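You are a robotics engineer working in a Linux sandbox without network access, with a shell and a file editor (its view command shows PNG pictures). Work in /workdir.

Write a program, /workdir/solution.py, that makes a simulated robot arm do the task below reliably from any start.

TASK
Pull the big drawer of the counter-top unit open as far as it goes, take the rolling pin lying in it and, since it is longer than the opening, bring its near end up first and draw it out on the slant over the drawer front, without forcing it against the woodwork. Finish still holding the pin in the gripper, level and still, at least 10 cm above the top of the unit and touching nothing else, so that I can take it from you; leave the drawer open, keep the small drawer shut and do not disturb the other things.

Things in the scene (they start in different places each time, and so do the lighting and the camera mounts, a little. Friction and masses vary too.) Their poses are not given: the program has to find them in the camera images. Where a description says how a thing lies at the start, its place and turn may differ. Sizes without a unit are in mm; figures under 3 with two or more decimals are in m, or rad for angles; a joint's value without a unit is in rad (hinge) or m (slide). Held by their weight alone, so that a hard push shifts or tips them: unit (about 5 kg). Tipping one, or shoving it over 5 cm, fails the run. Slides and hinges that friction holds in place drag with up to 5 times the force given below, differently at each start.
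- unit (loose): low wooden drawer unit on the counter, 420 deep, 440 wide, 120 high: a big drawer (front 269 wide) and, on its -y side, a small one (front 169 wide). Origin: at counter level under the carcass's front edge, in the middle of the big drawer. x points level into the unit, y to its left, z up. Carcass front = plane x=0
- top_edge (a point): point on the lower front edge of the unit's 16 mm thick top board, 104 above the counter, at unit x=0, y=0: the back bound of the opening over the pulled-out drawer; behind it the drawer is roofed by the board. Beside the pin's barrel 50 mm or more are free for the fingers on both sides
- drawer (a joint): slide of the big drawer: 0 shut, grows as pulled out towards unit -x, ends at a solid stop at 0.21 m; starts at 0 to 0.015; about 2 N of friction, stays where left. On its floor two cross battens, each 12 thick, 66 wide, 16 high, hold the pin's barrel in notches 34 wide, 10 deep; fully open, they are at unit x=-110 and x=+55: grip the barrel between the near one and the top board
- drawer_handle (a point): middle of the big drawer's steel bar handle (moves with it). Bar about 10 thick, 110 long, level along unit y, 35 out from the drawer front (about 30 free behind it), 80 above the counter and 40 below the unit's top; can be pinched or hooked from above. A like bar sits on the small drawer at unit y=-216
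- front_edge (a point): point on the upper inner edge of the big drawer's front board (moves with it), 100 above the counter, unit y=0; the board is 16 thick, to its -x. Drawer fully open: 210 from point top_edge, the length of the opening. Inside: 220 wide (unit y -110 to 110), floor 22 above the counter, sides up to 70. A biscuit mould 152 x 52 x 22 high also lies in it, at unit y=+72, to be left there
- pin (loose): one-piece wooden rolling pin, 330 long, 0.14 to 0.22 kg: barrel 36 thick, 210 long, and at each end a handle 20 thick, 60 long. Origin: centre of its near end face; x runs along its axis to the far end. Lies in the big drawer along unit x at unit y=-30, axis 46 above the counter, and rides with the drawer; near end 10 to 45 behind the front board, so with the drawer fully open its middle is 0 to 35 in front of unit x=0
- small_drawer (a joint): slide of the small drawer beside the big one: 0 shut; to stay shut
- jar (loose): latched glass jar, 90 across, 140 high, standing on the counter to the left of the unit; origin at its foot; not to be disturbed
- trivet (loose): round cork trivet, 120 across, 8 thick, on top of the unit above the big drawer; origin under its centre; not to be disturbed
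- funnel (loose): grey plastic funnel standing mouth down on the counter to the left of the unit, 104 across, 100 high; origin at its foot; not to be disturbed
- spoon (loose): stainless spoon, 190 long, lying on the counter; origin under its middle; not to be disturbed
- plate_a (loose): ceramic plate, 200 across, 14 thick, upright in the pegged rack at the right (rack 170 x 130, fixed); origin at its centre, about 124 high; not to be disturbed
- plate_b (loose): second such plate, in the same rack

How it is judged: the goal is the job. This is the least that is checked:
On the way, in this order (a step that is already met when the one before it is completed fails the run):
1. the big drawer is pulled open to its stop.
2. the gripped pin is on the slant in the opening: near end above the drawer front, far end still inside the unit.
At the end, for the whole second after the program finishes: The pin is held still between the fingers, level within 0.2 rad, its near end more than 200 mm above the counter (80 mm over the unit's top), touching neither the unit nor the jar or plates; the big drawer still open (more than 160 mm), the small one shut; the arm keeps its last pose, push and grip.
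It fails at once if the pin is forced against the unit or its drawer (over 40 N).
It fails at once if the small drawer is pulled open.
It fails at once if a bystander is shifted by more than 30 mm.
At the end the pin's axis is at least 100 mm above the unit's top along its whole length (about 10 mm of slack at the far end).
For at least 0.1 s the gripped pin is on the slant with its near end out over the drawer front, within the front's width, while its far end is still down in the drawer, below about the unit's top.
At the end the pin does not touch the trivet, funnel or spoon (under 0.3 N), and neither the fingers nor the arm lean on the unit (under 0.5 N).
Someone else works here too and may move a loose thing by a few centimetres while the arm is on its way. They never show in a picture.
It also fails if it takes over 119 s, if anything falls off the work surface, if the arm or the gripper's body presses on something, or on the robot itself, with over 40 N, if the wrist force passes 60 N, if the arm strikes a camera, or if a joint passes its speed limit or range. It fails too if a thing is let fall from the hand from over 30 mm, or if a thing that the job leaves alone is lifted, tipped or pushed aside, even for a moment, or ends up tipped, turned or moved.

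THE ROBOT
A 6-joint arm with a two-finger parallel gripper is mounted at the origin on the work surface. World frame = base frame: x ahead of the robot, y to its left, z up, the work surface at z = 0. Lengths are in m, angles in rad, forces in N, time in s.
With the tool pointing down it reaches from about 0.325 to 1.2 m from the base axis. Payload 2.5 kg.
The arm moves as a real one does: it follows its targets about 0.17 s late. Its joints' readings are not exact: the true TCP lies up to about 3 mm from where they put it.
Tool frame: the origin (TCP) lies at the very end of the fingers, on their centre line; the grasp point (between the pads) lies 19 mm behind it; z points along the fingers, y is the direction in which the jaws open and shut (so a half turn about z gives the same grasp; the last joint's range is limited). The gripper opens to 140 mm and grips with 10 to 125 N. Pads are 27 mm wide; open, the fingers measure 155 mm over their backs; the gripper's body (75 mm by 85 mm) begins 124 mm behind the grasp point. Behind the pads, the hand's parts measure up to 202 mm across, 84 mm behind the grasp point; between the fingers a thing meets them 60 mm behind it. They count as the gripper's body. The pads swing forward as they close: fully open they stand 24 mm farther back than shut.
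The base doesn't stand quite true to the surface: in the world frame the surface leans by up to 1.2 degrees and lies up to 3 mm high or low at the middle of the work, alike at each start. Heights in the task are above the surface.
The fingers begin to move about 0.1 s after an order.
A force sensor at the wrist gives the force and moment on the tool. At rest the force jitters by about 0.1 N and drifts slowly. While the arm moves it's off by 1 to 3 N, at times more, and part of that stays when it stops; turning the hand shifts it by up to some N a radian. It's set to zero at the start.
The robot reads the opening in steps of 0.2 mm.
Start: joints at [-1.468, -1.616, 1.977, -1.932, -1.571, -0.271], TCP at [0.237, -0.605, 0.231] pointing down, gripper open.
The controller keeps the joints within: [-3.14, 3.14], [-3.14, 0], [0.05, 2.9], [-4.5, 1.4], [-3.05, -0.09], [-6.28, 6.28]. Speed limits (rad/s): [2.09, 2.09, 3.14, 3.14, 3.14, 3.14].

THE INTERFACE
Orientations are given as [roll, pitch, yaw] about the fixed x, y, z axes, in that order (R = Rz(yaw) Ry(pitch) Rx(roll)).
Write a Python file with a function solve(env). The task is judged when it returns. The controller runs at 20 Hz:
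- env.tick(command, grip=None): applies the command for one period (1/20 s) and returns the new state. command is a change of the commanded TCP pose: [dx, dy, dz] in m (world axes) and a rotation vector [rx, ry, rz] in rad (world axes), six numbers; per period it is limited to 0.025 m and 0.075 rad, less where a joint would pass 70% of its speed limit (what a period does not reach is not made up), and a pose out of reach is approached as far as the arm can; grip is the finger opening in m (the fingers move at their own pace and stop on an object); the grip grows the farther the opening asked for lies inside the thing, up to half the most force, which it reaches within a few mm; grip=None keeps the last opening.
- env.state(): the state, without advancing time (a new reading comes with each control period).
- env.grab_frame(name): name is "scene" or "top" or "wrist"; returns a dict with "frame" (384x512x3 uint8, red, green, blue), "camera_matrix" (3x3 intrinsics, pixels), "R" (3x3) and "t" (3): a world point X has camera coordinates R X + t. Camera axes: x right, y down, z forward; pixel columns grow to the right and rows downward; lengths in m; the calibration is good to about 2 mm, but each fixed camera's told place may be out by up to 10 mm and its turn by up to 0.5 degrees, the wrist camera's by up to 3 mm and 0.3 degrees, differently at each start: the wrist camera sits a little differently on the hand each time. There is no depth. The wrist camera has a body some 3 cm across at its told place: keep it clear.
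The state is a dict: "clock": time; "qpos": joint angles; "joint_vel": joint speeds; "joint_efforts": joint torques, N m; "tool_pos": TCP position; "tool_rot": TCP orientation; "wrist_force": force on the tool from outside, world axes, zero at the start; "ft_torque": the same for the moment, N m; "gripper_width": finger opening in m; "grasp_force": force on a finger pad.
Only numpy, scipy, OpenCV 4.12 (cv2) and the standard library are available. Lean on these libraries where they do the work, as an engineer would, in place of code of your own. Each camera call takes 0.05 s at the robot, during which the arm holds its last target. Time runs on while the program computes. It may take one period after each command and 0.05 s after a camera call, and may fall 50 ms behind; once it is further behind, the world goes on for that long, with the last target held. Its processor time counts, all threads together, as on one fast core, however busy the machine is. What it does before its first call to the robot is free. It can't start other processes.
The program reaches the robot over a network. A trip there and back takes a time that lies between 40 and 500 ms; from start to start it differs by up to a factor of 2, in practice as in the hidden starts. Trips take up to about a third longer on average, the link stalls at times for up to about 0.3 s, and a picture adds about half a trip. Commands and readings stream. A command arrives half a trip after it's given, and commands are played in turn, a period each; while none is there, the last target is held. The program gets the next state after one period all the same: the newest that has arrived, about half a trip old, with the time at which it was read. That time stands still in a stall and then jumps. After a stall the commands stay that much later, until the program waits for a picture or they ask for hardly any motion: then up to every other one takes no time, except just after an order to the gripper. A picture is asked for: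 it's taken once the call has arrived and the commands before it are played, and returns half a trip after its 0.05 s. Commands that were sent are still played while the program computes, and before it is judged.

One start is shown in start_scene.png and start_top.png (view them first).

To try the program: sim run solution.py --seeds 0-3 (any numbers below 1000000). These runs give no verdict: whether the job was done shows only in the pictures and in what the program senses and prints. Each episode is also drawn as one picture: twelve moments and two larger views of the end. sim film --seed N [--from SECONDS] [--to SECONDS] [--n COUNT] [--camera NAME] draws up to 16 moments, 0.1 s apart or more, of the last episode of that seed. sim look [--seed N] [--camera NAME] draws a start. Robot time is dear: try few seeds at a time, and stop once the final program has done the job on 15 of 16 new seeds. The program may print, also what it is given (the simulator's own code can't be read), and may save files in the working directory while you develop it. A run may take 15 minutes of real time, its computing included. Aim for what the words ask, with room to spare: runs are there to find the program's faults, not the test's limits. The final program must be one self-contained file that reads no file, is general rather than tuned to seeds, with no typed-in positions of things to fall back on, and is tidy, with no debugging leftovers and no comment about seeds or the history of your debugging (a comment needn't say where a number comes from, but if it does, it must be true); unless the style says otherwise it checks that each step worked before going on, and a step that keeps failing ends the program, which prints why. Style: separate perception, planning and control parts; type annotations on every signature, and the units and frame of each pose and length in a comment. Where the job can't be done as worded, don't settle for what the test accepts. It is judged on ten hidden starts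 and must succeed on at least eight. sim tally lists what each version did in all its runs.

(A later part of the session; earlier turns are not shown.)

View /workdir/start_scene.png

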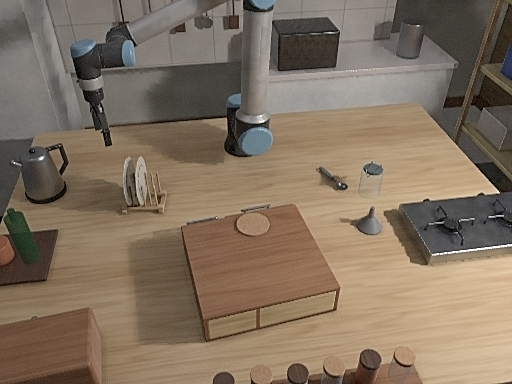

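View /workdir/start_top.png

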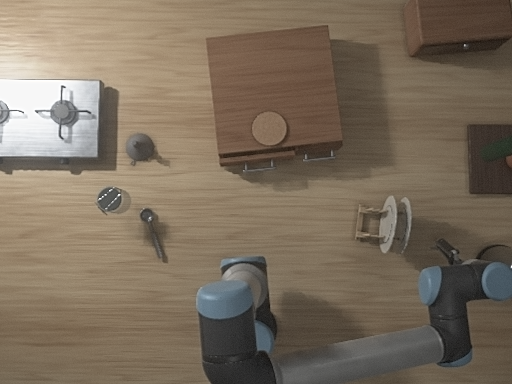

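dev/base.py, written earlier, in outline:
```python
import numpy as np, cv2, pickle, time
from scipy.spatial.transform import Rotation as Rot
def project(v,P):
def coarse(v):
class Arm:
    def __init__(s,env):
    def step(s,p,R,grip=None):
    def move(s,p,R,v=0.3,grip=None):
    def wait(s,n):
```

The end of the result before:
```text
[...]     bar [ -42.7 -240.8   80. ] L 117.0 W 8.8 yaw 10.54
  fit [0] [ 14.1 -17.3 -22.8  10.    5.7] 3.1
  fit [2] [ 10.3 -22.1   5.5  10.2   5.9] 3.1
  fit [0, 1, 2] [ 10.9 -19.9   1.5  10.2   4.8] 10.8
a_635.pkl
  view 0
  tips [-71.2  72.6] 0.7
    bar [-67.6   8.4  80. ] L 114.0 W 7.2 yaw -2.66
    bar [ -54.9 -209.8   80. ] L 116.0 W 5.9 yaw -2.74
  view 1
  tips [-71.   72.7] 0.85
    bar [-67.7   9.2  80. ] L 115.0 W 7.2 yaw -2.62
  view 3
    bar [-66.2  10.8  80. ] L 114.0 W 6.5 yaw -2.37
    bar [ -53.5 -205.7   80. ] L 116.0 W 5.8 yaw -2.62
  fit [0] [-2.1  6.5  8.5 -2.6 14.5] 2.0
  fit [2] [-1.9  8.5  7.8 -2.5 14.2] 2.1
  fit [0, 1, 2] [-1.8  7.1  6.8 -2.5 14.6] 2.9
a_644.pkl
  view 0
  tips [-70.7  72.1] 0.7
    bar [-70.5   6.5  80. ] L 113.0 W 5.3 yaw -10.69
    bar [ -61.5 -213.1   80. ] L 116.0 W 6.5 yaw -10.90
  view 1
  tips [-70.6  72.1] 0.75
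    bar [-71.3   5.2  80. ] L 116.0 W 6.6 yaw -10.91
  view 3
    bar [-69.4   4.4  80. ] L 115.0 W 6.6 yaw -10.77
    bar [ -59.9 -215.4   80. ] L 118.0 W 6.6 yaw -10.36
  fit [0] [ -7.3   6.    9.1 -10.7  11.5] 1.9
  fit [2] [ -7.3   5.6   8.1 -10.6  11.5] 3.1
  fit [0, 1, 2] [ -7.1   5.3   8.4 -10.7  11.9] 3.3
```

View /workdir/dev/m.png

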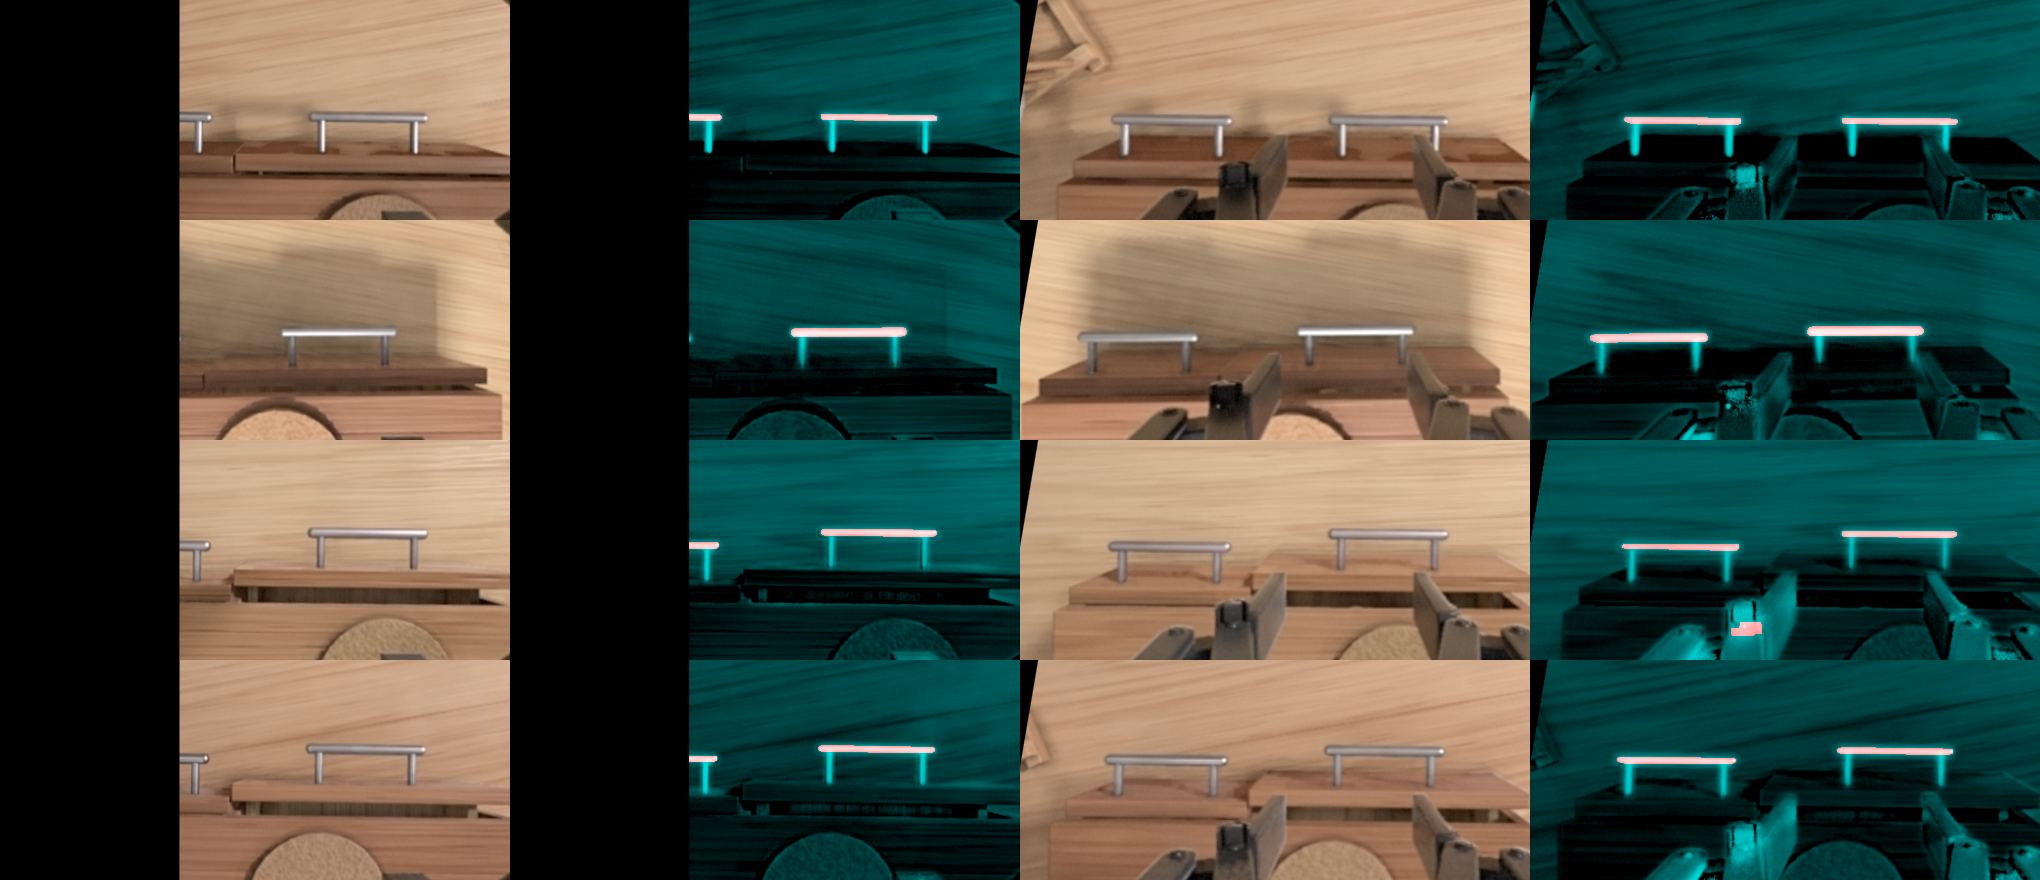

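```bash
cd /workdir; cat > solution.py <<'E'
"""Open the unit's big drawer and draw the rolling pin out of it on the slant.

Lengths are in m, angles in rad, forces in N and times in s. Frames:
  world: the robot's base, z up.
  unit:  origin on the counter under the carcass front, in the middle of the big
         drawer; x into the unit, y to its left, z up.
  tool:  origin at the TCP, z along the fingers, y along the jaws' travel; the
         wrist camera sits on the +x side.
"""
from typing import Any, Callable, NamedTuple, Optional, Sequence, TypeVar

import cv2
import numpy as np
from numpy.typing import ArrayLike
from scipy import ndimage
from scipy.interpolate import interp1d
from scipy.optimize import least_squares
from scipy.spatial.transform import Rotation, Slerp

Result = TypeVar("Result")

# The unit (m; coordinates in the unit frame).
UNIT_DEPTH, UNIT_WIDTH, UNIT_TOP = 0.420, 0.440, 0.120
UNIT_MIDDLE_Y = -0.085
ROOF_Z = 0.104                # underside of the top board
FRONT_Z = 0.100               # upper edge of the drawer front
FRONT_THICKNESS = 0.016
FLOOR_Z = 0.022
TRAVEL = 0.210                # the big drawer's slide at its stop
BAR_X, BAR_Z = -0.051, 0.080  # axis of the handle of a shut drawer
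BAR_LENGTH, BAR_RADIUS = 0.110, 0.005
SMALL_BAR_Y = -0.216

# The pin (m; PIN_Y and PIN_Z are its resting axis in the unit frame).
PIN_LENGTH, HANDLE_LENGTH = 0.330, 0.060
BARREL_RADIUS, HANDLE_RADIUS = 0.018, 0.010
PIN_Y, PIN_Z = -0.030, 0.046

# The robot.
PERIOD = 0.05                 # s
FULL_OPENING = 0.140          # m between the pads
OPEN_TIP_Z = -0.024           # m, tool frame: the fingertips when fully open


class StepFailed(Exception):
    """A step did not have the effect that it should have had."""


class Pose(NamedTuple):
    """A frame: its origin (m, world) and its orientation in the world."""

    pos: np.ndarray
    rot: Rotation

    def to_world(self, points: ArrayLike) -> np.ndarray:
        """Points (m) from this frame to the world."""
        return np.asarray(points) @ self.rot.as_matrix().T + self.pos

    def to_local(self, points: ArrayLike) -> np.ndarray:
        """Points (m) from the world to this frame."""
        return (np.asarray(points) - self.pos) @ self.rot.as_matrix()


# --------------------------------------------------------------------------
# Perception
# --------------------------------------------------------------------------

class View(NamedTuple):
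    """An RGB picture, its intrinsics (pixels) and the camera's world pose."""

    image: np.ndarray
    intrinsics: np.ndarray
    camera: Pose

    def project(self, points: ArrayLike) -> np.ndarray:
        """Pixels (column, row) of points (m, world)."""
        rays = self.camera.to_local(points) @ self.intrinsics.T
        return rays[..., :2] / rays[..., 2:]

    def sample(self, grid: np.ndarray) -> np.ndarray:
        """The image resampled on a 2-D grid of points (m, world)."""
        return cv2.remap(self.image, self.project(grid).astype(np.float32), None,
                         cv2.INTER_LINEAR, borderMode=cv2.BORDER_REPLICATE)


class Bar(NamedTuple):
    """A handle bar: its middle (m, world) and its direction (world)."""

    middle: np.ndarray
    direction: np.ndarray


def level_grid(xs: np.ndarray, ys: np.ndarray, z: float) -> np.ndarray:
    """Points (m, in the arguments' frame) with x down the rows, y along them."""
    return np.stack(np.broadcast_arrays(xs[:, None], ys[None, :], z), axis=-1)


def find_unit(view: View) -> Pose:
    """Rough unit frame from above: a rectangle redder than all its surroundings."""
    cell = 0.005                                 # m per grid cell
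    half_x, half_y = round(UNIT_DEPTH / 2 / cell), round(UNIT_WIDTH / 2 / cell)
    gap, front_gap = 3, 14                       # cells; the latter clears the handles
    smooth = cv2.GaussianBlur(view.image, (0, 0), 0.7) + 4
    redness = view._replace(image=np.log(smooth[..., 0] / smooth[..., 1]))
    span = np.arange(-0.65, 0.65, cell)          # m, about the middle of the arm's reach
    grid = level_grid(span, span, UNIT_TOP)
    best_score, best = 0.015, None
    for yaw in np.radians(np.arange(-44, 45, 2)):
        frame = Pose(np.array([0.76, 0.0, 0.0]), Rotation.from_euler("z", yaw))
        plan = redness.sample(frame.to_world(grid))
        rows = cv2.blur(plan, (2 * half_y - gap, 5))
        columns = cv2.blur(plan, (5, 2 * half_x - gap))
        sides = [np.roll(rows, half_x - gap, 0) - np.roll(rows, half_x + front_gap, 0),
                 np.roll(rows, gap - half_x, 0) - np.roll(rows, -gap - half_x, 0),
                 np.roll(columns, half_y - gap, 1) - np.roll(columns, half_y + gap, 1),
                 np.roll(columns, gap - half_y, 1) - np.roll(columns, -gap - half_y, 1)]
        score = np.minimum(np.mean(sides, axis=0), 2 * np.min(sides, axis=0))
        peak = np.unravel_index(score.argmax(), score.shape)
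        if score[peak] > best_score:
            origin = grid[peak] - [UNIT_DEPTH / 2, UNIT_MIDDLE_Y, UNIT_TOP]
            best_score, best = score[peak], Pose(frame.to_world(origin), frame.rot)
    if best is None:
        raise StepFailed("the unit is not in the top picture")
    return best


def camera_side_error(view: View, tool: Pose) -> float:
    """How far (m, tool y) the wrist camera sees the fully open fingertips off centre."""
    across = np.arange(-0.007, 0.007, 0.0001)    # m, outwards from a tip's nominal place
    edges = []
    for side in (-1, 1):
        ys = side * (FULL_OPENING / 2 + across)
        grid = level_grid(np.linspace(-0.008, 0.010, 19), ys, OPEN_TIP_Z)
        profile = np.median(view.sample(tool.to_world(grid))[..., 0], axis=0)
        edges.append(ys[ndimage.gaussian_filter1d(profile, 5, order=1).argmin()])
    if abs(edges[1] - edges[0] - FULL_OPENING) > 0.006:
        raise StepFailed("the fingertips do not show in the wrist picture")
    return float(np.mean(edges))


def find_bars(view: View, unit: Pose) -> list[Bar]:
    """Thin stripes of a handle's length, bluer than the wood, in front of the unit."""
    grid = level_grid(np.arange(-0.36, 0.06, 0.001), np.arange(-0.37, 0.16, 0.001), BAR_Z)
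    plan = view.sample(unit.to_world(grid))      # one cell per mm
    blueness = cv2.blur(plan[..., 2] / (plan[..., 0] + 10), (3, 1))
    ridge = cv2.morphologyEx(blueness, cv2.MORPH_TOPHAT, np.ones((19, 1)))
    steel = ridge > np.clip(0.5 * cv2.dilate(ridge, np.ones((13, 1))), 0.09, None)
    # The posts leave gaps in the ridge: join the pieces, then drop the specks.
    steel = cv2.morphologyEx(steel.astype(np.uint8), cv2.MORPH_CLOSE, np.ones((1, 15)))
    steel = cv2.morphologyEx(steel, cv2.MORPH_OPEN, np.ones((3, 25)))
    count, labels, stats, _ = cv2.connectedComponentsWithStats(steel)
    bars = []
    for label in range(1, count):
        length = stats[label, cv2.CC_STAT_WIDTH] / 1000          # m
        thickness = stats[label, cv2.CC_STAT_AREA] / 1e6 / length  # m
        if 0.85 < length / BAR_LENGTH < 1.2 and thickness < 3 * BAR_RADIUS:
            points = grid[labels == label]
            slope = np.polyfit(points[:, 1], points[:, 0], 1)[0]
            bars.append(Bar(unit.to_world(points.mean(axis=0)),
                            unit.rot.apply([slope, 1, 0]) / np.hypot(slope, 1)))
    return bars


def find_handles(view: View, unit: Pose) -> tuple[Bar, Bar]:
    """The big and the small drawer's bars, known by how they lie to each other."""
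    bars = find_bars(view, unit)
    for big in bars:
        for small in bars:
            left = (big.direction + small.direction) / 2
            apart = small.middle - big.middle    # m, world
            slide = np.cross(apart, left)[2]     # m, along unit x
            if abs(apart @ left - SMALL_BAR_Y) < 0.015 and -0.015 < slide < TRAVEL + 0.02:
                return big, small
    raise StepFailed("the two drawer handles are not in the wrist picture")


def fit_unit(views: Sequence[View], guess: Pose) -> tuple[Pose, float]:
    """The unit frame and the big drawer's slide (m), triangulated from the handles."""
    sightings = [find_handles(view, guess) for view in views]
    ends = np.array([[-BAR_LENGTH / 2], [BAR_LENGTH / 2]])

    def frame(q: np.ndarray) -> Pose:
        """q: shift (m) and turn of the unit in the guessed frame, then the slide (m)."""
        return Pose(guess.to_world(q[:3]), guess.rot * Rotation.from_euler("z", q[3]))

    def pixel_errors(q: np.ndarray) -> np.ndarray:
        unit = frame(q)
        middles = np.array([[BAR_X - q[4], 0, BAR_Z], [BAR_X, SMALL_BAR_Y, BAR_Z]])
        return np.ravel([view.project(unit.to_world(middle + ends * [0, 1, 0]))
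                         - view.project(bar.middle + ends * bar.direction)
                         for view, bars in zip(views, sightings)
                         for middle, bar in zip(middles, bars)])

    fit = least_squares(pixel_errors, np.zeros(5))
    unit = frame(fit.x)
    if np.abs(fit.fun).max() > 3 or abs(unit.pos[2]) > 0.015:
        raise StepFailed("the wrist pictures disagree about where the unit is")
    return unit, float(fit.x[4])


def handle_shift(view: View, unit: Pose, slide: float) -> np.ndarray:
    """How far (m, unit frame) the big drawer's bar is from where it is expected."""
    shifts = [unit.to_local(bar.middle) - [BAR_X - slide, 0, BAR_Z]
              for bar in find_bars(view, unit)]
    if not shifts:
        raise StepFailed("the handle is not in the wrist picture")
    return min(shifts, key=np.linalg.norm)


#PIN
# --------------------------------------------------------------------------
# Planning
# --------------------------------------------------------------------------

# Tool orientations in the unit frame, both pointing down.
JAWS_ACROSS_BAR = Rotation.from_euler("xyz", [np.pi, 0, -np.pi / 2])
JAWS_ACROSS_PIN = Rotation.from_euler("xyz", [np.pi, 0, -np.pi])

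TRANSIT_Z = 0.38              # m, world: TCP height that clears all things on the counter
HOVER_Z = 0.15                # m, unit frame: TCP height just clear of unit and trivet
HOOK_OPENING = 0.032          # m: puts one pad midway between the bar and the drawer front
HOOK_Z = BAR_Z - 0.015        # m, unit frame: TCP height while pulling


def tool_pose(unit: Pose, point: ArrayLike, jaws: Rotation) -> Pose:
    """World pose of the TCP for a point (m) and an orientation in the unit frame."""
    return Pose(unit.to_world(point), unit.rot * jaws)


def survey_poses(unit: Pose, slide: float) -> list[Pose]:
    """Two TCP poses (world) that show both handles with the drawer out by slide (m)."""
    middle = BAR_X - slide / 3                   # m, unit x
    return [tool_pose(unit, [middle + offset, -0.06, TRANSIT_Z], JAWS_ACROSS_BAR)
            for offset in (-0.09, 0.09)]


def hook_pose(unit: Pose, slide: float, z: float = HOOK_Z) -> Pose:
    """TCP pose (world) centred on the big drawer's bar at slide (m) and unit z (m)."""
    return tool_pose(unit, [BAR_X - slide, 0, z], JAWS_ACROSS_BAR)


#PLAN
# --------------------------------------------------------------------------
# Control
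# --------------------------------------------------------------------------

class Robot:
    """Streams smooth TCP motions, watches the wrist force and takes pictures."""

    TURN_RADIUS = 0.3         # m of path that a turn of one radian counts for

    def __init__(self, env: Any) -> None:
        self.env = env
        self.state = env.state()
        self.target = self.tool()                # commanded TCP pose, world
        self.camera_error = 0.0                  # m, tool y

    def tool(self) -> Pose:
        """The measured TCP pose (world)."""
        return Pose(np.array(self.state["tool_pos"]),
                    Rotation.from_euler("xyz", self.state["tool_rot"]))

    def force(self) -> np.ndarray:
        """The latest force on the tool (N, world)."""
        return np.array(self.state["wrist_force"])

    def step(self, pose: Pose, opening: Optional[float] = None) -> None:
        """Command a TCP pose (world) and a finger opening (m) for one period."""
        turn = (pose.rot * self.target.rot.inv()).as_rotvec()
        self.state = self.env.tick(np.r_[pose.pos - self.target.pos, turn], opening)
        self.target = pose

    def hold(self, seconds: float) -> np.ndarray:
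        """Keep still; returns the mean force on the tool (N, world)."""
        forces = []
        for _ in range(round(seconds / PERIOD)):
            self.step(self.target)
            forces.append(self.force())
        return np.mean(forces, axis=0)

    def settle(self) -> None:
        """Wait until the readings show the arm at rest on its target."""
        for _ in range(round(3 / PERIOD)):
            self.step(self.target)
            if (np.linalg.norm(self.tool().pos - self.target.pos) < 0.001
                    and np.abs(self.state["joint_vel"]).max() < 0.004):
                return
        raise StepFailed("the arm does not come to rest on its target")

    def move(self, path: Sequence[Pose], speed: float = 0.25,
             force_limit: float = 15.0) -> np.ndarray:
        """Pass through TCP poses (world) at a mean speed (m/s) and come to rest.

        Backs off and fails if the force changes by more than force_limit.
        Returns the forces (N, world) felt on the way.
        """
        poses = [self.target, *path]
        points = np.array([pose.pos for pose in poses])
        rots = Rotation.concatenate([pose.rot for pose in poses])
        legs = np.maximum(np.linalg.norm(np.diff(points, axis=0), axis=1),
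                          (rots[1:] * rots[:-1].inv()).magnitude() * self.TURN_RADIUS)
        knots = np.r_[0, np.cumsum(legs + 1e-6)]
        ticks = round(max(knots[-1] / speed, 0.5) / PERIOD)
        along = knots[-1] * (1 - np.cos(np.linspace(0, np.pi, ticks + 1)[1:])) / 2
        stream = [Pose(*pair) for pair in zip(interp1d(knots, points, axis=0)(along),
                                              Slerp(knots, rots)(along))]
        forces = [self.force()]
        for index, pose in enumerate(stream):
            self.step(pose)
            forces.append(self.force())
            if np.linalg.norm(forces[-1] - forces[0]) > force_limit:
                for earlier in stream[index::-1][:round(1.2 / PERIOD)]:
                    self.step(earlier)
                self.settle()
                raise StepFailed("the hand met something on its way")
        self.settle()
        return np.array(forces)

    def set_opening(self, opening: float) -> None:
        """Move the free fingers to an opening (m)."""
        for _ in range(round(4 / PERIOD)):
            self.step(self.target, opening)
            if abs(self.state["gripper_width"] - opening) < 0.001:
                return
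        raise StepFailed("the fingers do not reach their opening")

    def look(self, camera: str = "wrist") -> View:
        """Take a picture; the wrist camera's place is corrected for its known error."""
        shot = self.env.grab_frame(camera)
        rot = Rotation.from_matrix(shot["R"]).inv()
        pos = -rot.apply(np.array(shot["t"]))
        if camera == "wrist":
            pos -= self.target.rot.apply([0, self.camera_error, 0])
        return View(shot["frame"].astype(np.float32), np.array(shot["camera_matrix"]),
                    Pose(pos, rot))


class Job:
    """The steps of the job, and what is known about the unit so far."""

    def __init__(self, robot: Robot) -> None:
        self.robot = robot
        self.unit = find_unit(robot.look("top"))
        self.slide = 0.0                         # m, the big drawer's slide

    def rise(self, z: float) -> None:
        """Go straight up to a TCP height (m, world), if below it."""
        pos, rot = self.robot.target
        if pos[2] < z - 0.02:
            self.robot.move([Pose(np.r_[pos[:2], z], rot)], speed=0.15)

    def calibrate(self) -> None:
        """Go over the unit and line the wrist camera up with the fingers."""
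        self.rise(TRANSIT_Z)
        self.robot.camera_error += camera_side_error(self.robot.look(), self.robot.tool())

    def survey(self) -> None:
        """Measure the unit's frame and the drawer's slide with the wrist camera."""
        views = []
        for pose in survey_poses(self.unit, self.slide):
            self.robot.step(self.robot.target, FULL_OPENING)
            self.robot.move([pose])
            views.append(self.robot.look())
        self.unit, self.slide = fit_unit(views, self.unit)

    def hook_handle(self) -> None:
        """Lower the fingers on both sides of the bar, checking that it stays put."""
        robot = self.robot
        robot.step(robot.target, HOOK_OPENING)
        for z, speed in ((HOVER_Z, 0.2), (FRONT_Z + 0.012, 0.05)):
            robot.move([hook_pose(self.unit, self.slide, z)], speed)
            robot.set_opening(HOOK_OPENING)
            shift = handle_shift(robot.look(), self.unit, self.slide)
            if abs(shift[0]) > 0.004 or abs(shift[1]) > 0.010:
                raise StepFailed("the handle is no longer where it was seen")
        robot.move([hook_pose(self.unit, self.slide)], speed=0.025, force_limit=8.0)

    def pull_to_stop(self) -> None:
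        """Draw the bar out with the rear pad, creeping at last until the stop is felt."""
        robot = self.robot
        slack = HOOK_OPENING / 2 - BAR_RADIUS    # m the hand moves before the bar does
        inward = self.unit.rot.apply([1, 0, 0])
        near_stop = TRAVEL + slack - 0.006       # m of hand travel
        forces = robot.move([hook_pose(self.unit, near_stop)], speed=0.05, force_limit=25.0)
        drag = np.median(forces[len(forces) // 2:] @ inward)
        for travel in np.arange(near_stop, near_stop + 0.020, 0.002 * PERIOD):
            robot.step(hook_pose(self.unit, travel))
            if robot.force() @ inward > drag + 5.0:
                break
        self.slide = TRAVEL
        robot.move([hook_pose(self.unit, TRAVEL)], speed=0.03, force_limit=50.0)
        robot.move([hook_pose(self.unit, TRAVEL, HOVER_Z + 0.02)], speed=0.08)

#JOB
def solve(env: Any) -> None:
    job = Job(Robot(env)); r=job.robot
    job.calibrate(); job.survey(); job.hook_handle(); job.pull_to_stop()
    try: job.survey()
    except StepFailed as e: print(e)
    for p,w in (([-.04,PIN_Y,.2],.14),([-.06,PIN_Y,.15],.14),([-.06,PIN_Y,.15],.07),([-.06,PIN_Y,.08],.07)):
        r.move([tool_pose(job.unit,p,JAWS_ACROSS_PIN)],.15); r.set_opening(w); r.look()
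E
cat > dev/rec.py <<'E'

import pickle as _p
_solve=solve
def _fmt(x):
    if isinstance(x,Pose): return (x.pos*1000).round(1).tolist(), x.rot.as_euler('xyz',degrees=True).round(2).tolist()
    if isinstance(x,tuple): return [_fmt(i) for i in x]
    return np.round(np.array(x)*1000,1).tolist()
def solve(env):
    L=dict(s=[],v=[])
    class W:
        def state(s): return env.state()
        def tick(s,c,grip=None):
            st=env.tick(c,grip); L['s'].append(dict(st,c=c,g=grip)); return st
        def grab_frame(s,n):
            v=env.grab_frame(n); L['v'].append(dict(v,n=n,s=L['s'][-1] if L['s'] else None)); return v
    L['calls']=[]; old={}
    for n in ('find_unit','camera_side_error','fit_unit','handle_shift','find_pin','barrel_offset'):
        if n in globals():
            old[n]=globals()[n]
            def w(*a,f=old[n],n=n):
                L['calls'].append((n,len(L['v'])-1,[(x.pos,x.rot.as_quat()) for x in a if isinstance(x,Pose)]))
                r=f(*a); print('%.1f'%(L['s'][-1]['clock'] if L['s'] else 0),n,_fmt(r)); return r
            globals()[n]=w
    try: _solve(W())
    finally:
        globals().update(old)
        k=int(L['v'][0]['frame'].sum())%100000; print('log',k); _p.dump(L,open('/workdir/dev/r_%d.pkl'%k,'wb'))
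E
cat solution.py dev/rec.py > dev/run.py; sim run dev/run.py --seeds 0-1
```

```text
seed 0: ran (46.64 s, 0.14 s of it while the program computed)
  peaks (forces smoothed over 0.04 s; joint_speed as a share of its limit): {'wrist_N': 14.24, 'joint_speed': 0.35}
  printed:
    0.0 find_unit ([645.6, -15.4, 0.0], [0.0, 0.0, -10.0])
    2.4 camera_side_error 0.8
    8.8 fit_unit [([638.4, -11.8, 1.0], [0.0, 0.0, -10.65]), 11.5]
    11.7 handle_shift [-1.2, 0.1, -0.0]
    14.0 handle_shift [-1.2, -0.1, -0.0]
    33.5 fit_unit [([636.3, -9.4, -1.2], [0.0, 0.0, -10.07]), 208.1]
    log 25598
seed 1: ran (48.91 s, 0.16 s of it while the program computed)
  peaks (forces smoothed over 0.04 s; joint_speed as a share of its limit): {'wrist_N': 12.88, 'joint_speed': 0.41}
  printed:
    0.0 find_unit ([616.1, 182.8, 0.0], [0.0, 0.0, 10.0])
    2.5 camera_side_error -1.8
    9.4 fit_unit [([625.6, 164.9, 1.0], [0.0, 0.0, 10.24]), 5.2]
    12.3 handle_shift [-0.6, 0.3, -0.0]
    14.6 handle_shift [-0.8, 0.1, -0.0]
    35.7 fit_unit [([623.0, 164.3, -0.4], [0.0, 0.0, 10.56]), 208.7]
    log 75440
seed 0 drawn, picture: /workdir/pics/film_8_0.png
seed 1 drawn, picture: /workdir/pics/film_8_1.png
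2 run
```

```bash
cd /workdir/dev; python3 -c "
from base import *
R=[]
for k in (25598,75440):
    L=pickle.load(open('r_%d.pkl'%k,'rb')); I=[v['frame'][...,::-1] for v in L['v']]
    R+=[np.hstack([I[i] for i in (1,5,6,7)]),np.hstack(I[8:12])]
    for s in L['s'][::4]:
        if 14<s['clock']<30: print(round(s['clock'],2),(s['tool_pos']*1000).round(1),s['wrist_force'].round(1),round(s['gripper_width']*1000,1))
cv2.imwrite('m.png',np.vstack(R))"
```

View /workdir/dev/m.png

```text
14.78 [ 5.769e+02 -3.000e-01  1.130e+02] [ 0.2 -0.1 -0.1] 32.0
14.97 [ 5.769e+02 -3.000e-01  1.130e+02] [ 0.3 -0.1 -0.1] 32.0
15.18 [ 5.769e+02 -3.000e-01  1.129e+02] [0.2 0.  0. ] 32.0
15.37 [ 5.770e+02 -3.000e-01  1.117e+02] [ 0.3 -0.3 -0.2] 32.0
15.57 [ 5.770e+02 -3.000e-01  1.083e+02] [ 0.2 -0.7  0.1] 32.0
15.78 [ 5.77e+02 -3.00e-01  1.03e+02] [ 0.6  0.3 -0.2] 32.0
15.97 [ 5.77e+02 -3.00e-01  9.61e+01] [ 0.3  0.5 -0.3] 32.0
16.18 [ 5.77e+02 -3.00e-01  8.85e+01] [ 0.1 -0.1 -0.1] 32.0
16.38 [ 5.77e+02 -3.00e-01  8.11e+01] [-0.3 -0.6 -0.1] 32.0
16.57 [ 5.769e+02 -3.000e-01  7.450e+01] [ 0.2 -0.1 -0.3] 32.0
16.77 [ 5.769e+02 -3.000e-01  6.990e+01] [-0.   0.1 -0.2] 32.0
16.98 [ 5.769e+02 -3.000e-01  6.720e+01] [ 0.2 -0.4 -0.3] 32.0
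17.17 [ 5.769e+02 -3.000e-01  6.610e+01] [ 0.3 -0.2  0.2] 32.0
17.38 [ 5.769e+02 -3.000e-01  6.600e+01] [ 0.4 -0.3 -0. ] 32.0
17.57 [ 5.769e+02 -3.000e-01  6.600e+01] [ 0.2 -0.3 -0. ] 32.0
17.77 [ 5.768e+02 -2.000e-01  6.600e+01] [ 0.3 -0.1 -0.1] 32.0
17.97 [575.3   0.   66. ] [0.4 0.2 0.3] 32.0
18.17 [571.5   0.8  66. ] [ 0.6 -0.1 -0.5] 32.0
18.38 [565.3   1.9  66. ] [ 7.5 -1.1 -2.1] 32.0
18.57 [557.6   3.4  66.1] [ 3.6 -0.1 -2.3] 32.0
18.77 [547.    5.4  66.1] [ 4.3 -0.2 -2.8] 32.0
18.98 [535.2   7.6  66.1] [ 3.5 -0.3 -3.6] 32.0
19.18 [522.   10.1  66.1] [ 3.4  0.4 -3. ] 32.0
19.38 [507.7  12.8  66.1] [ 3.5 -0.4 -4.2] 32.0
19.57 [493.3  15.5  66.1] [ 4.4 -0.1 -3.2] 32.0
19.77 [477.9  18.4  66.1] [ 4.1 -0.1 -3.2] 32.0
19.98 [461.8  21.4  66.1] [ 4.  -0.3 -3.3] 32.0
20.18 [446.8  24.2  66.1] [ 4.  -0.2 -2.4] 32.0
20.38 [432.5  27.   66.1] [ 4.5  0.2 -3.3] 32.0
20.57 [419.8  29.4  66.1] [ 4.1  0.6 -3.1] 32.0
20.77 [407.4  31.7  66.1] [ 3.3  0.3 -2.9] 32.0
20.98 [397.2  33.6  66.1] [ 4.4  0.3 -3.4] 32.0
21.18 [389.   35.2  66. ] [ 3.8  0.6 -2.8] 32.0
21.38 [382.8  36.3  66. ] [ 3.5  1.  -2.5] 32.0
21.57 [379.   37.1  66. ] [ 3.7  1.4 -3.2] 32.0
21.76 [377.5  37.3  66. ] [ 3.9  1.3 -2.8] 32.0
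21.98 [377.1  37.4  66. ] [ 3.9  0.9 -2.8] 32.0
22.18 [377.1  37.4  66. ] [ 3.8  0.9 -3. ] 32.0
22.38 [377.1  37.4  66. ] [ 4.1  1.  -3.1] 32.0
22.57 [376.9  37.4  66. ] [ 3.8  1.  -3. ] 32.0
22.77 [376.6  37.5  66. ] [ 4.   0.7 -3.2] 32.0
22.96 [376.2  37.6  66. ] [ 3.8  1.1 -2.9] 32.0
23.18 [375.8  37.6  66. ] [ 3.8  0.8 -2.8] 32.0
23.38 [375.4  37.7  66. ] [ 3.9  0.9 -2.8] 32.0
23.58 [375.   37.8  66. ] [ 4.1  0.8 -3. ] 32.0
23.77 [374.6  37.9  66. ] [ 3.8  0.7 -2.9] 32.0
23.97 [374.2  37.9  66. ] [ 3.8  0.6 -3.2] 32.0
24.18 [373.8  38.   66. ] [ 3.9  0.7 -3.2] 32.0
24.37 [373.4  38.1  66. ] [ 4.   0.6 -3.1] 32.0
24.57 [373.   38.2  66. ] [ 4.   0.6 -3.1] 32.0
24.77 [372.6  38.3  66. ] [ 3.5  0.8 -3. ] 32.0
24.98 [372.2  38.3  66. ] [ 3.6  0.6 -2.9] 32.0
25.18 [371.8  38.4  66. ] [ 3.7  0.6 -3. ] 32.0
25.37 [371.5  38.5  66. ] [ 3.6  0.7 -3. ] 32.0
25.58 [371.1  38.5  66. ] [ 5.   0.5 -3.9] 32.0
25.77 [370.8  38.6  66.1] [ 8.2 -0.8 -7.1] 32.0
25.98 [370.5  38.5  66.1] [ 9.6 -2.9 -9. ] 32.0
26.18 [370.1  38.5  66.1] [10.  -3.7 -9.6] 32.0
26.38 [369.8  38.6  66.1] [ 9.7 -3.9 -9.4] 32.0
26.58 [372.1  38.3  66. ] [-0.1 -0.4  0. ] 32.0
26.77 [378.1  37.1  66. ] [ 0.1 -0.5 -0.3] 32.0
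26.92 [380.8  36.6  66. ] [ 0.3 -0.1 -0.3] 32.0
27.18 [381.8  36.4  66. ] [ 0.3 -0.1 -0.3] 32.0
27.38 [381.9  36.4  66. ] [ 0.3 -0.  -0.2] 32.0
27.58 [381.9  36.4  66. ] [ 0.4 -0.  -0.2] 32.0
27.77 [381.8  36.5  68.1] [ 0.  -0.  -0.6] 32.0
27.98 [381.8  36.4  78.9] [ 0.2 -0.5 -0.8] 32.0
28.18 [382.   36.4  98.4] [ 0.4  0.2 -0.9] 32.0
28.38 [382.1  36.3 122.5] [0.9 0.3 0.2] 32.0
28.58 [382.1  36.3 146.3] [ 1.  -0.3 -0.8] 32.0
28.77 [382.1  36.4 162.1] [-0.4  0.2  0.4] 32.0
28.98 [382.   36.4 169.5] [0.6 0.2 0.3] 32.0
29.16 [381.9  36.4 170.8] [ 0.5 -0.5  0.1] 32.0
29.38 [381.9  36.4 170.9] [ 0.2 -0.3 -0.1] 32.0
29.57 [381.9  36.4 171. ] [ 0.2 -0.3 -0.2] 32.0
29.77 [381.9  36.3 171.1] [-0.1  0.2 -0.4] 38.0
29.98 [384.3  31.7 185.5] [ 0.9  1.8 -2.5] 87.7
14.01 [570.3 154.9 128.2] [ 0.5 -0.5 -0.1] 32.0
14.21 [570.1 154.9 116.8] [0.2 0.1 0.2] 32.0
14.4 [570.2 154.9 113.5] [-0.3  0.2  0. ] 32.0
14.61 [570.2 154.9 113. ] [-0.3  0.3 -0.1] 32.0
15.48 [570.2 154.9 113. ] [-0.2  0.2 -0.1] 32.0
15.7 [570.2 154.9 113. ] [-0.2  0.1 -0.2] 32.0
15.9 [570.2 154.9 112.8] [-0.2  0.2 -0.2] 32.0
16.1 [570.3 154.9 111.1] [-0.5 -0.3  0.1] 32.0
16.29 [570.3 154.9 107.4] [0.1 0.5 0.3] 32.0
16.49 [570.3 154.9 101.9] [-0.3  0.1 -0.1] 32.0
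16.69 [570.3 154.9  94.9] [ 0.3 -0.1  0.4] 32.0
16.89 [570.2 154.9  87.3] [0.4 0.1 0. ] 32.0
17.09 [570.2 154.9  79.9] [-0.   0.1 -0.2] 32.0
17.3 [570.2 154.9  73.4] [ 0.2 -0.1 -0.2] 32.0
17.49 [570.2 154.9  69. ] [ 0.3 -0.  -0.1] 32.0
17.68 [570.2 154.9  66.7] [-0.1  0.2 -0.1] 32.0
17.89 [570.2 154.9  66.1] [0.1 0.5 0.2] 32.0
18.09 [570.2 154.9  66. ] [0.1 0.3 0.1] 32.0
18.29 [570.2 154.9  66. ] [-0.   0.4  0. ] 32.0
18.48 [570.  154.9  66. ] [-0.   0.4  0.3] 32.0
18.69 [568.  154.5  66. ] [ 0.4 -0.   0.2] 32.0
18.88 [564.2 153.8  66. ] [ 0.2 -0.2  0.4] 32.0
19.09 [557.8 152.7  66. ] [ 6.2  0.9 -1.5] 32.0
19.28 [550.3 151.3  66.1] [ 7.1  0.9 -5.5] 32.0
19.49 [539.8 149.3  66.1] [ 6.3  0.2 -5.1] 32.0
19.7 [527.6 147.1  66.1] [ 5.5 -1.  -5.2] 32.0
19.89 [515.  144.8  66.1] [ 6.6 -0.4 -6.1] 32.0
20.09 [500.9 142.2  66.1] [ 6.1 -0.6 -6.9] 32.0
20.29 [486.  139.5  66.2] [ 6.9 -1.1 -6.6] 32.0
20.49 [470.7 136.7  66.2] [ 7.  -1.9 -6.5] 32.0
20.69 [455.4 133.9  66.3] [ 6.5 -2.4 -4.8] 32.0
20.88 [441.  131.3  66.3] [ 5.9 -3.7 -5.7] 32.0
21.1 [425.3 128.4  66.3] [ 7.  -3.1 -4.4] 32.0
21.3 [411.8 125.9  66.4] [ 7.3 -3.2 -4.1] 32.0
21.5 [399.6 123.7  66.4] [ 6.3 -3.6 -4.1] 32.0
21.69 [389.3 121.8  66.4] [ 6.9 -4.  -3.1] 32.0
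21.89 [380.2 120.2  66.4] [ 6.1 -4.5 -2.9] 32.0
22.1 [372.9 118.9  66.4] [ 7.  -3.3 -2.8] 32.0
22.3 [368.  118.   66.4] [ 7.  -3.7 -2.5] 32.0
22.49 [365.4 117.5  66.4] [ 6.6 -3.9 -2.2] 32.0
22.69 [364.6 117.4  66.4] [ 6.7 -3.6 -2.2] 32.0
22.89 [364.4 117.4  66.4] [ 6.9 -3.3 -2.7] 32.0
23.09 [364.4 117.4  66.4] [ 6.7 -3.5 -2.8] 32.0
23.29 [364.4 117.3  66.4] [ 6.9 -3.5 -2.7] 32.0
23.49 [364.1 117.3  66.4] [ 6.8 -3.6 -2.3] 32.0
23.69 [363.8 117.2  66.4] [ 6.9 -3.4 -2.4] 32.0
23.89 [363.4 117.1  66.4] [ 7.  -3.6 -2.3] 32.0
24.1 [363.  117.1  66.4] [ 6.7 -3.7 -2.4] 32.0
24.29 [362.6 117.   66.4] [ 6.8 -3.7 -2.3] 32.0
24.49 [362.2 116.9  66.4] [ 6.9 -3.5 -2.5] 32.0
24.7 [361.8 116.9  66.4] [ 6.8 -3.4 -2.5] 32.0
24.89 [361.4 116.8  66.4] [ 6.8 -3.8 -2.5] 32.0
25.09 [361.  116.7  66.4] [ 7.1 -3.8 -2.4] 32.0
25.29 [360.6 116.6  66.4] [ 7.1 -3.6 -2.3] 32.0
25.49 [360.2 116.6  66.4] [ 6.9 -3.7 -2.6] 32.0
25.68 [359.8 116.5  66.4] [ 7.1 -3.7 -2.6] 32.0
25.9 [359.4 116.4  66.4] [ 7.  -3.5 -2.5] 32.0
26.08 [359.1 116.4  66.4] [ 7.3 -3.9 -2.5] 32.0
26.29 [358.6 116.3  66.4] [ 7.1 -3.9 -2.9] 32.0
26.5 [358.2 116.2  66.4] [ 7.  -4.  -3.4] 32.0
26.69 [357.8 116.1  66.4] [ 6.8 -4.2 -3. ] 32.0
26.89 [357.4 116.1  66.4] [ 6.8 -3.7 -2.9] 32.0
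27.08 [357.  116.   66.4] [ 6.9 -3.9 -3. ] 32.0
27.29 [356.6 115.9  66.4] [ 7.  -3.8 -3.2] 32.0
27.5 [356.2 115.9  66.4] [ 6.7 -3.9 -3.1] 32.0
27.7 [355.8 115.8  66.4] [ 6.9 -3.9 -3.1] 32.0
27.89 [355.5 115.8  66.4] [ 9.  -2.7 -4.7] 32.0
28.1 [355.2 115.8  66.4] [11.6 -0.3 -6.5] 32.0
28.29 [354.8 115.8  66.4] [11.5  0.1 -6.3] 32.0
28.49 [354.4 115.8  66.4] [11.5  0.1 -6.1] 32.0
28.69 [354.6 115.8  66.4] [ 4.7 -0.6 -1.7] 32.0
28.89 [359.6 116.9  66. ] [0.2 0.1 0.3] 32.0
29.1 [366.7 118.1  66. ] [ 0.7  0.5 -0.4] 32.0
29.29 [368.4 118.5  66. ] [ 0.   0.2 -0. ] 32.0
29.5 [368.7 118.5  66. ] [ 0.   0.3 -0. ] 32.0
29.69 [368.7 118.5  66. ] [ 0.1  0.4 -0. ] 32.0
29.89 [368.7 118.5  66. ] [ 0.2  0.2 -0. ] 32.0
```

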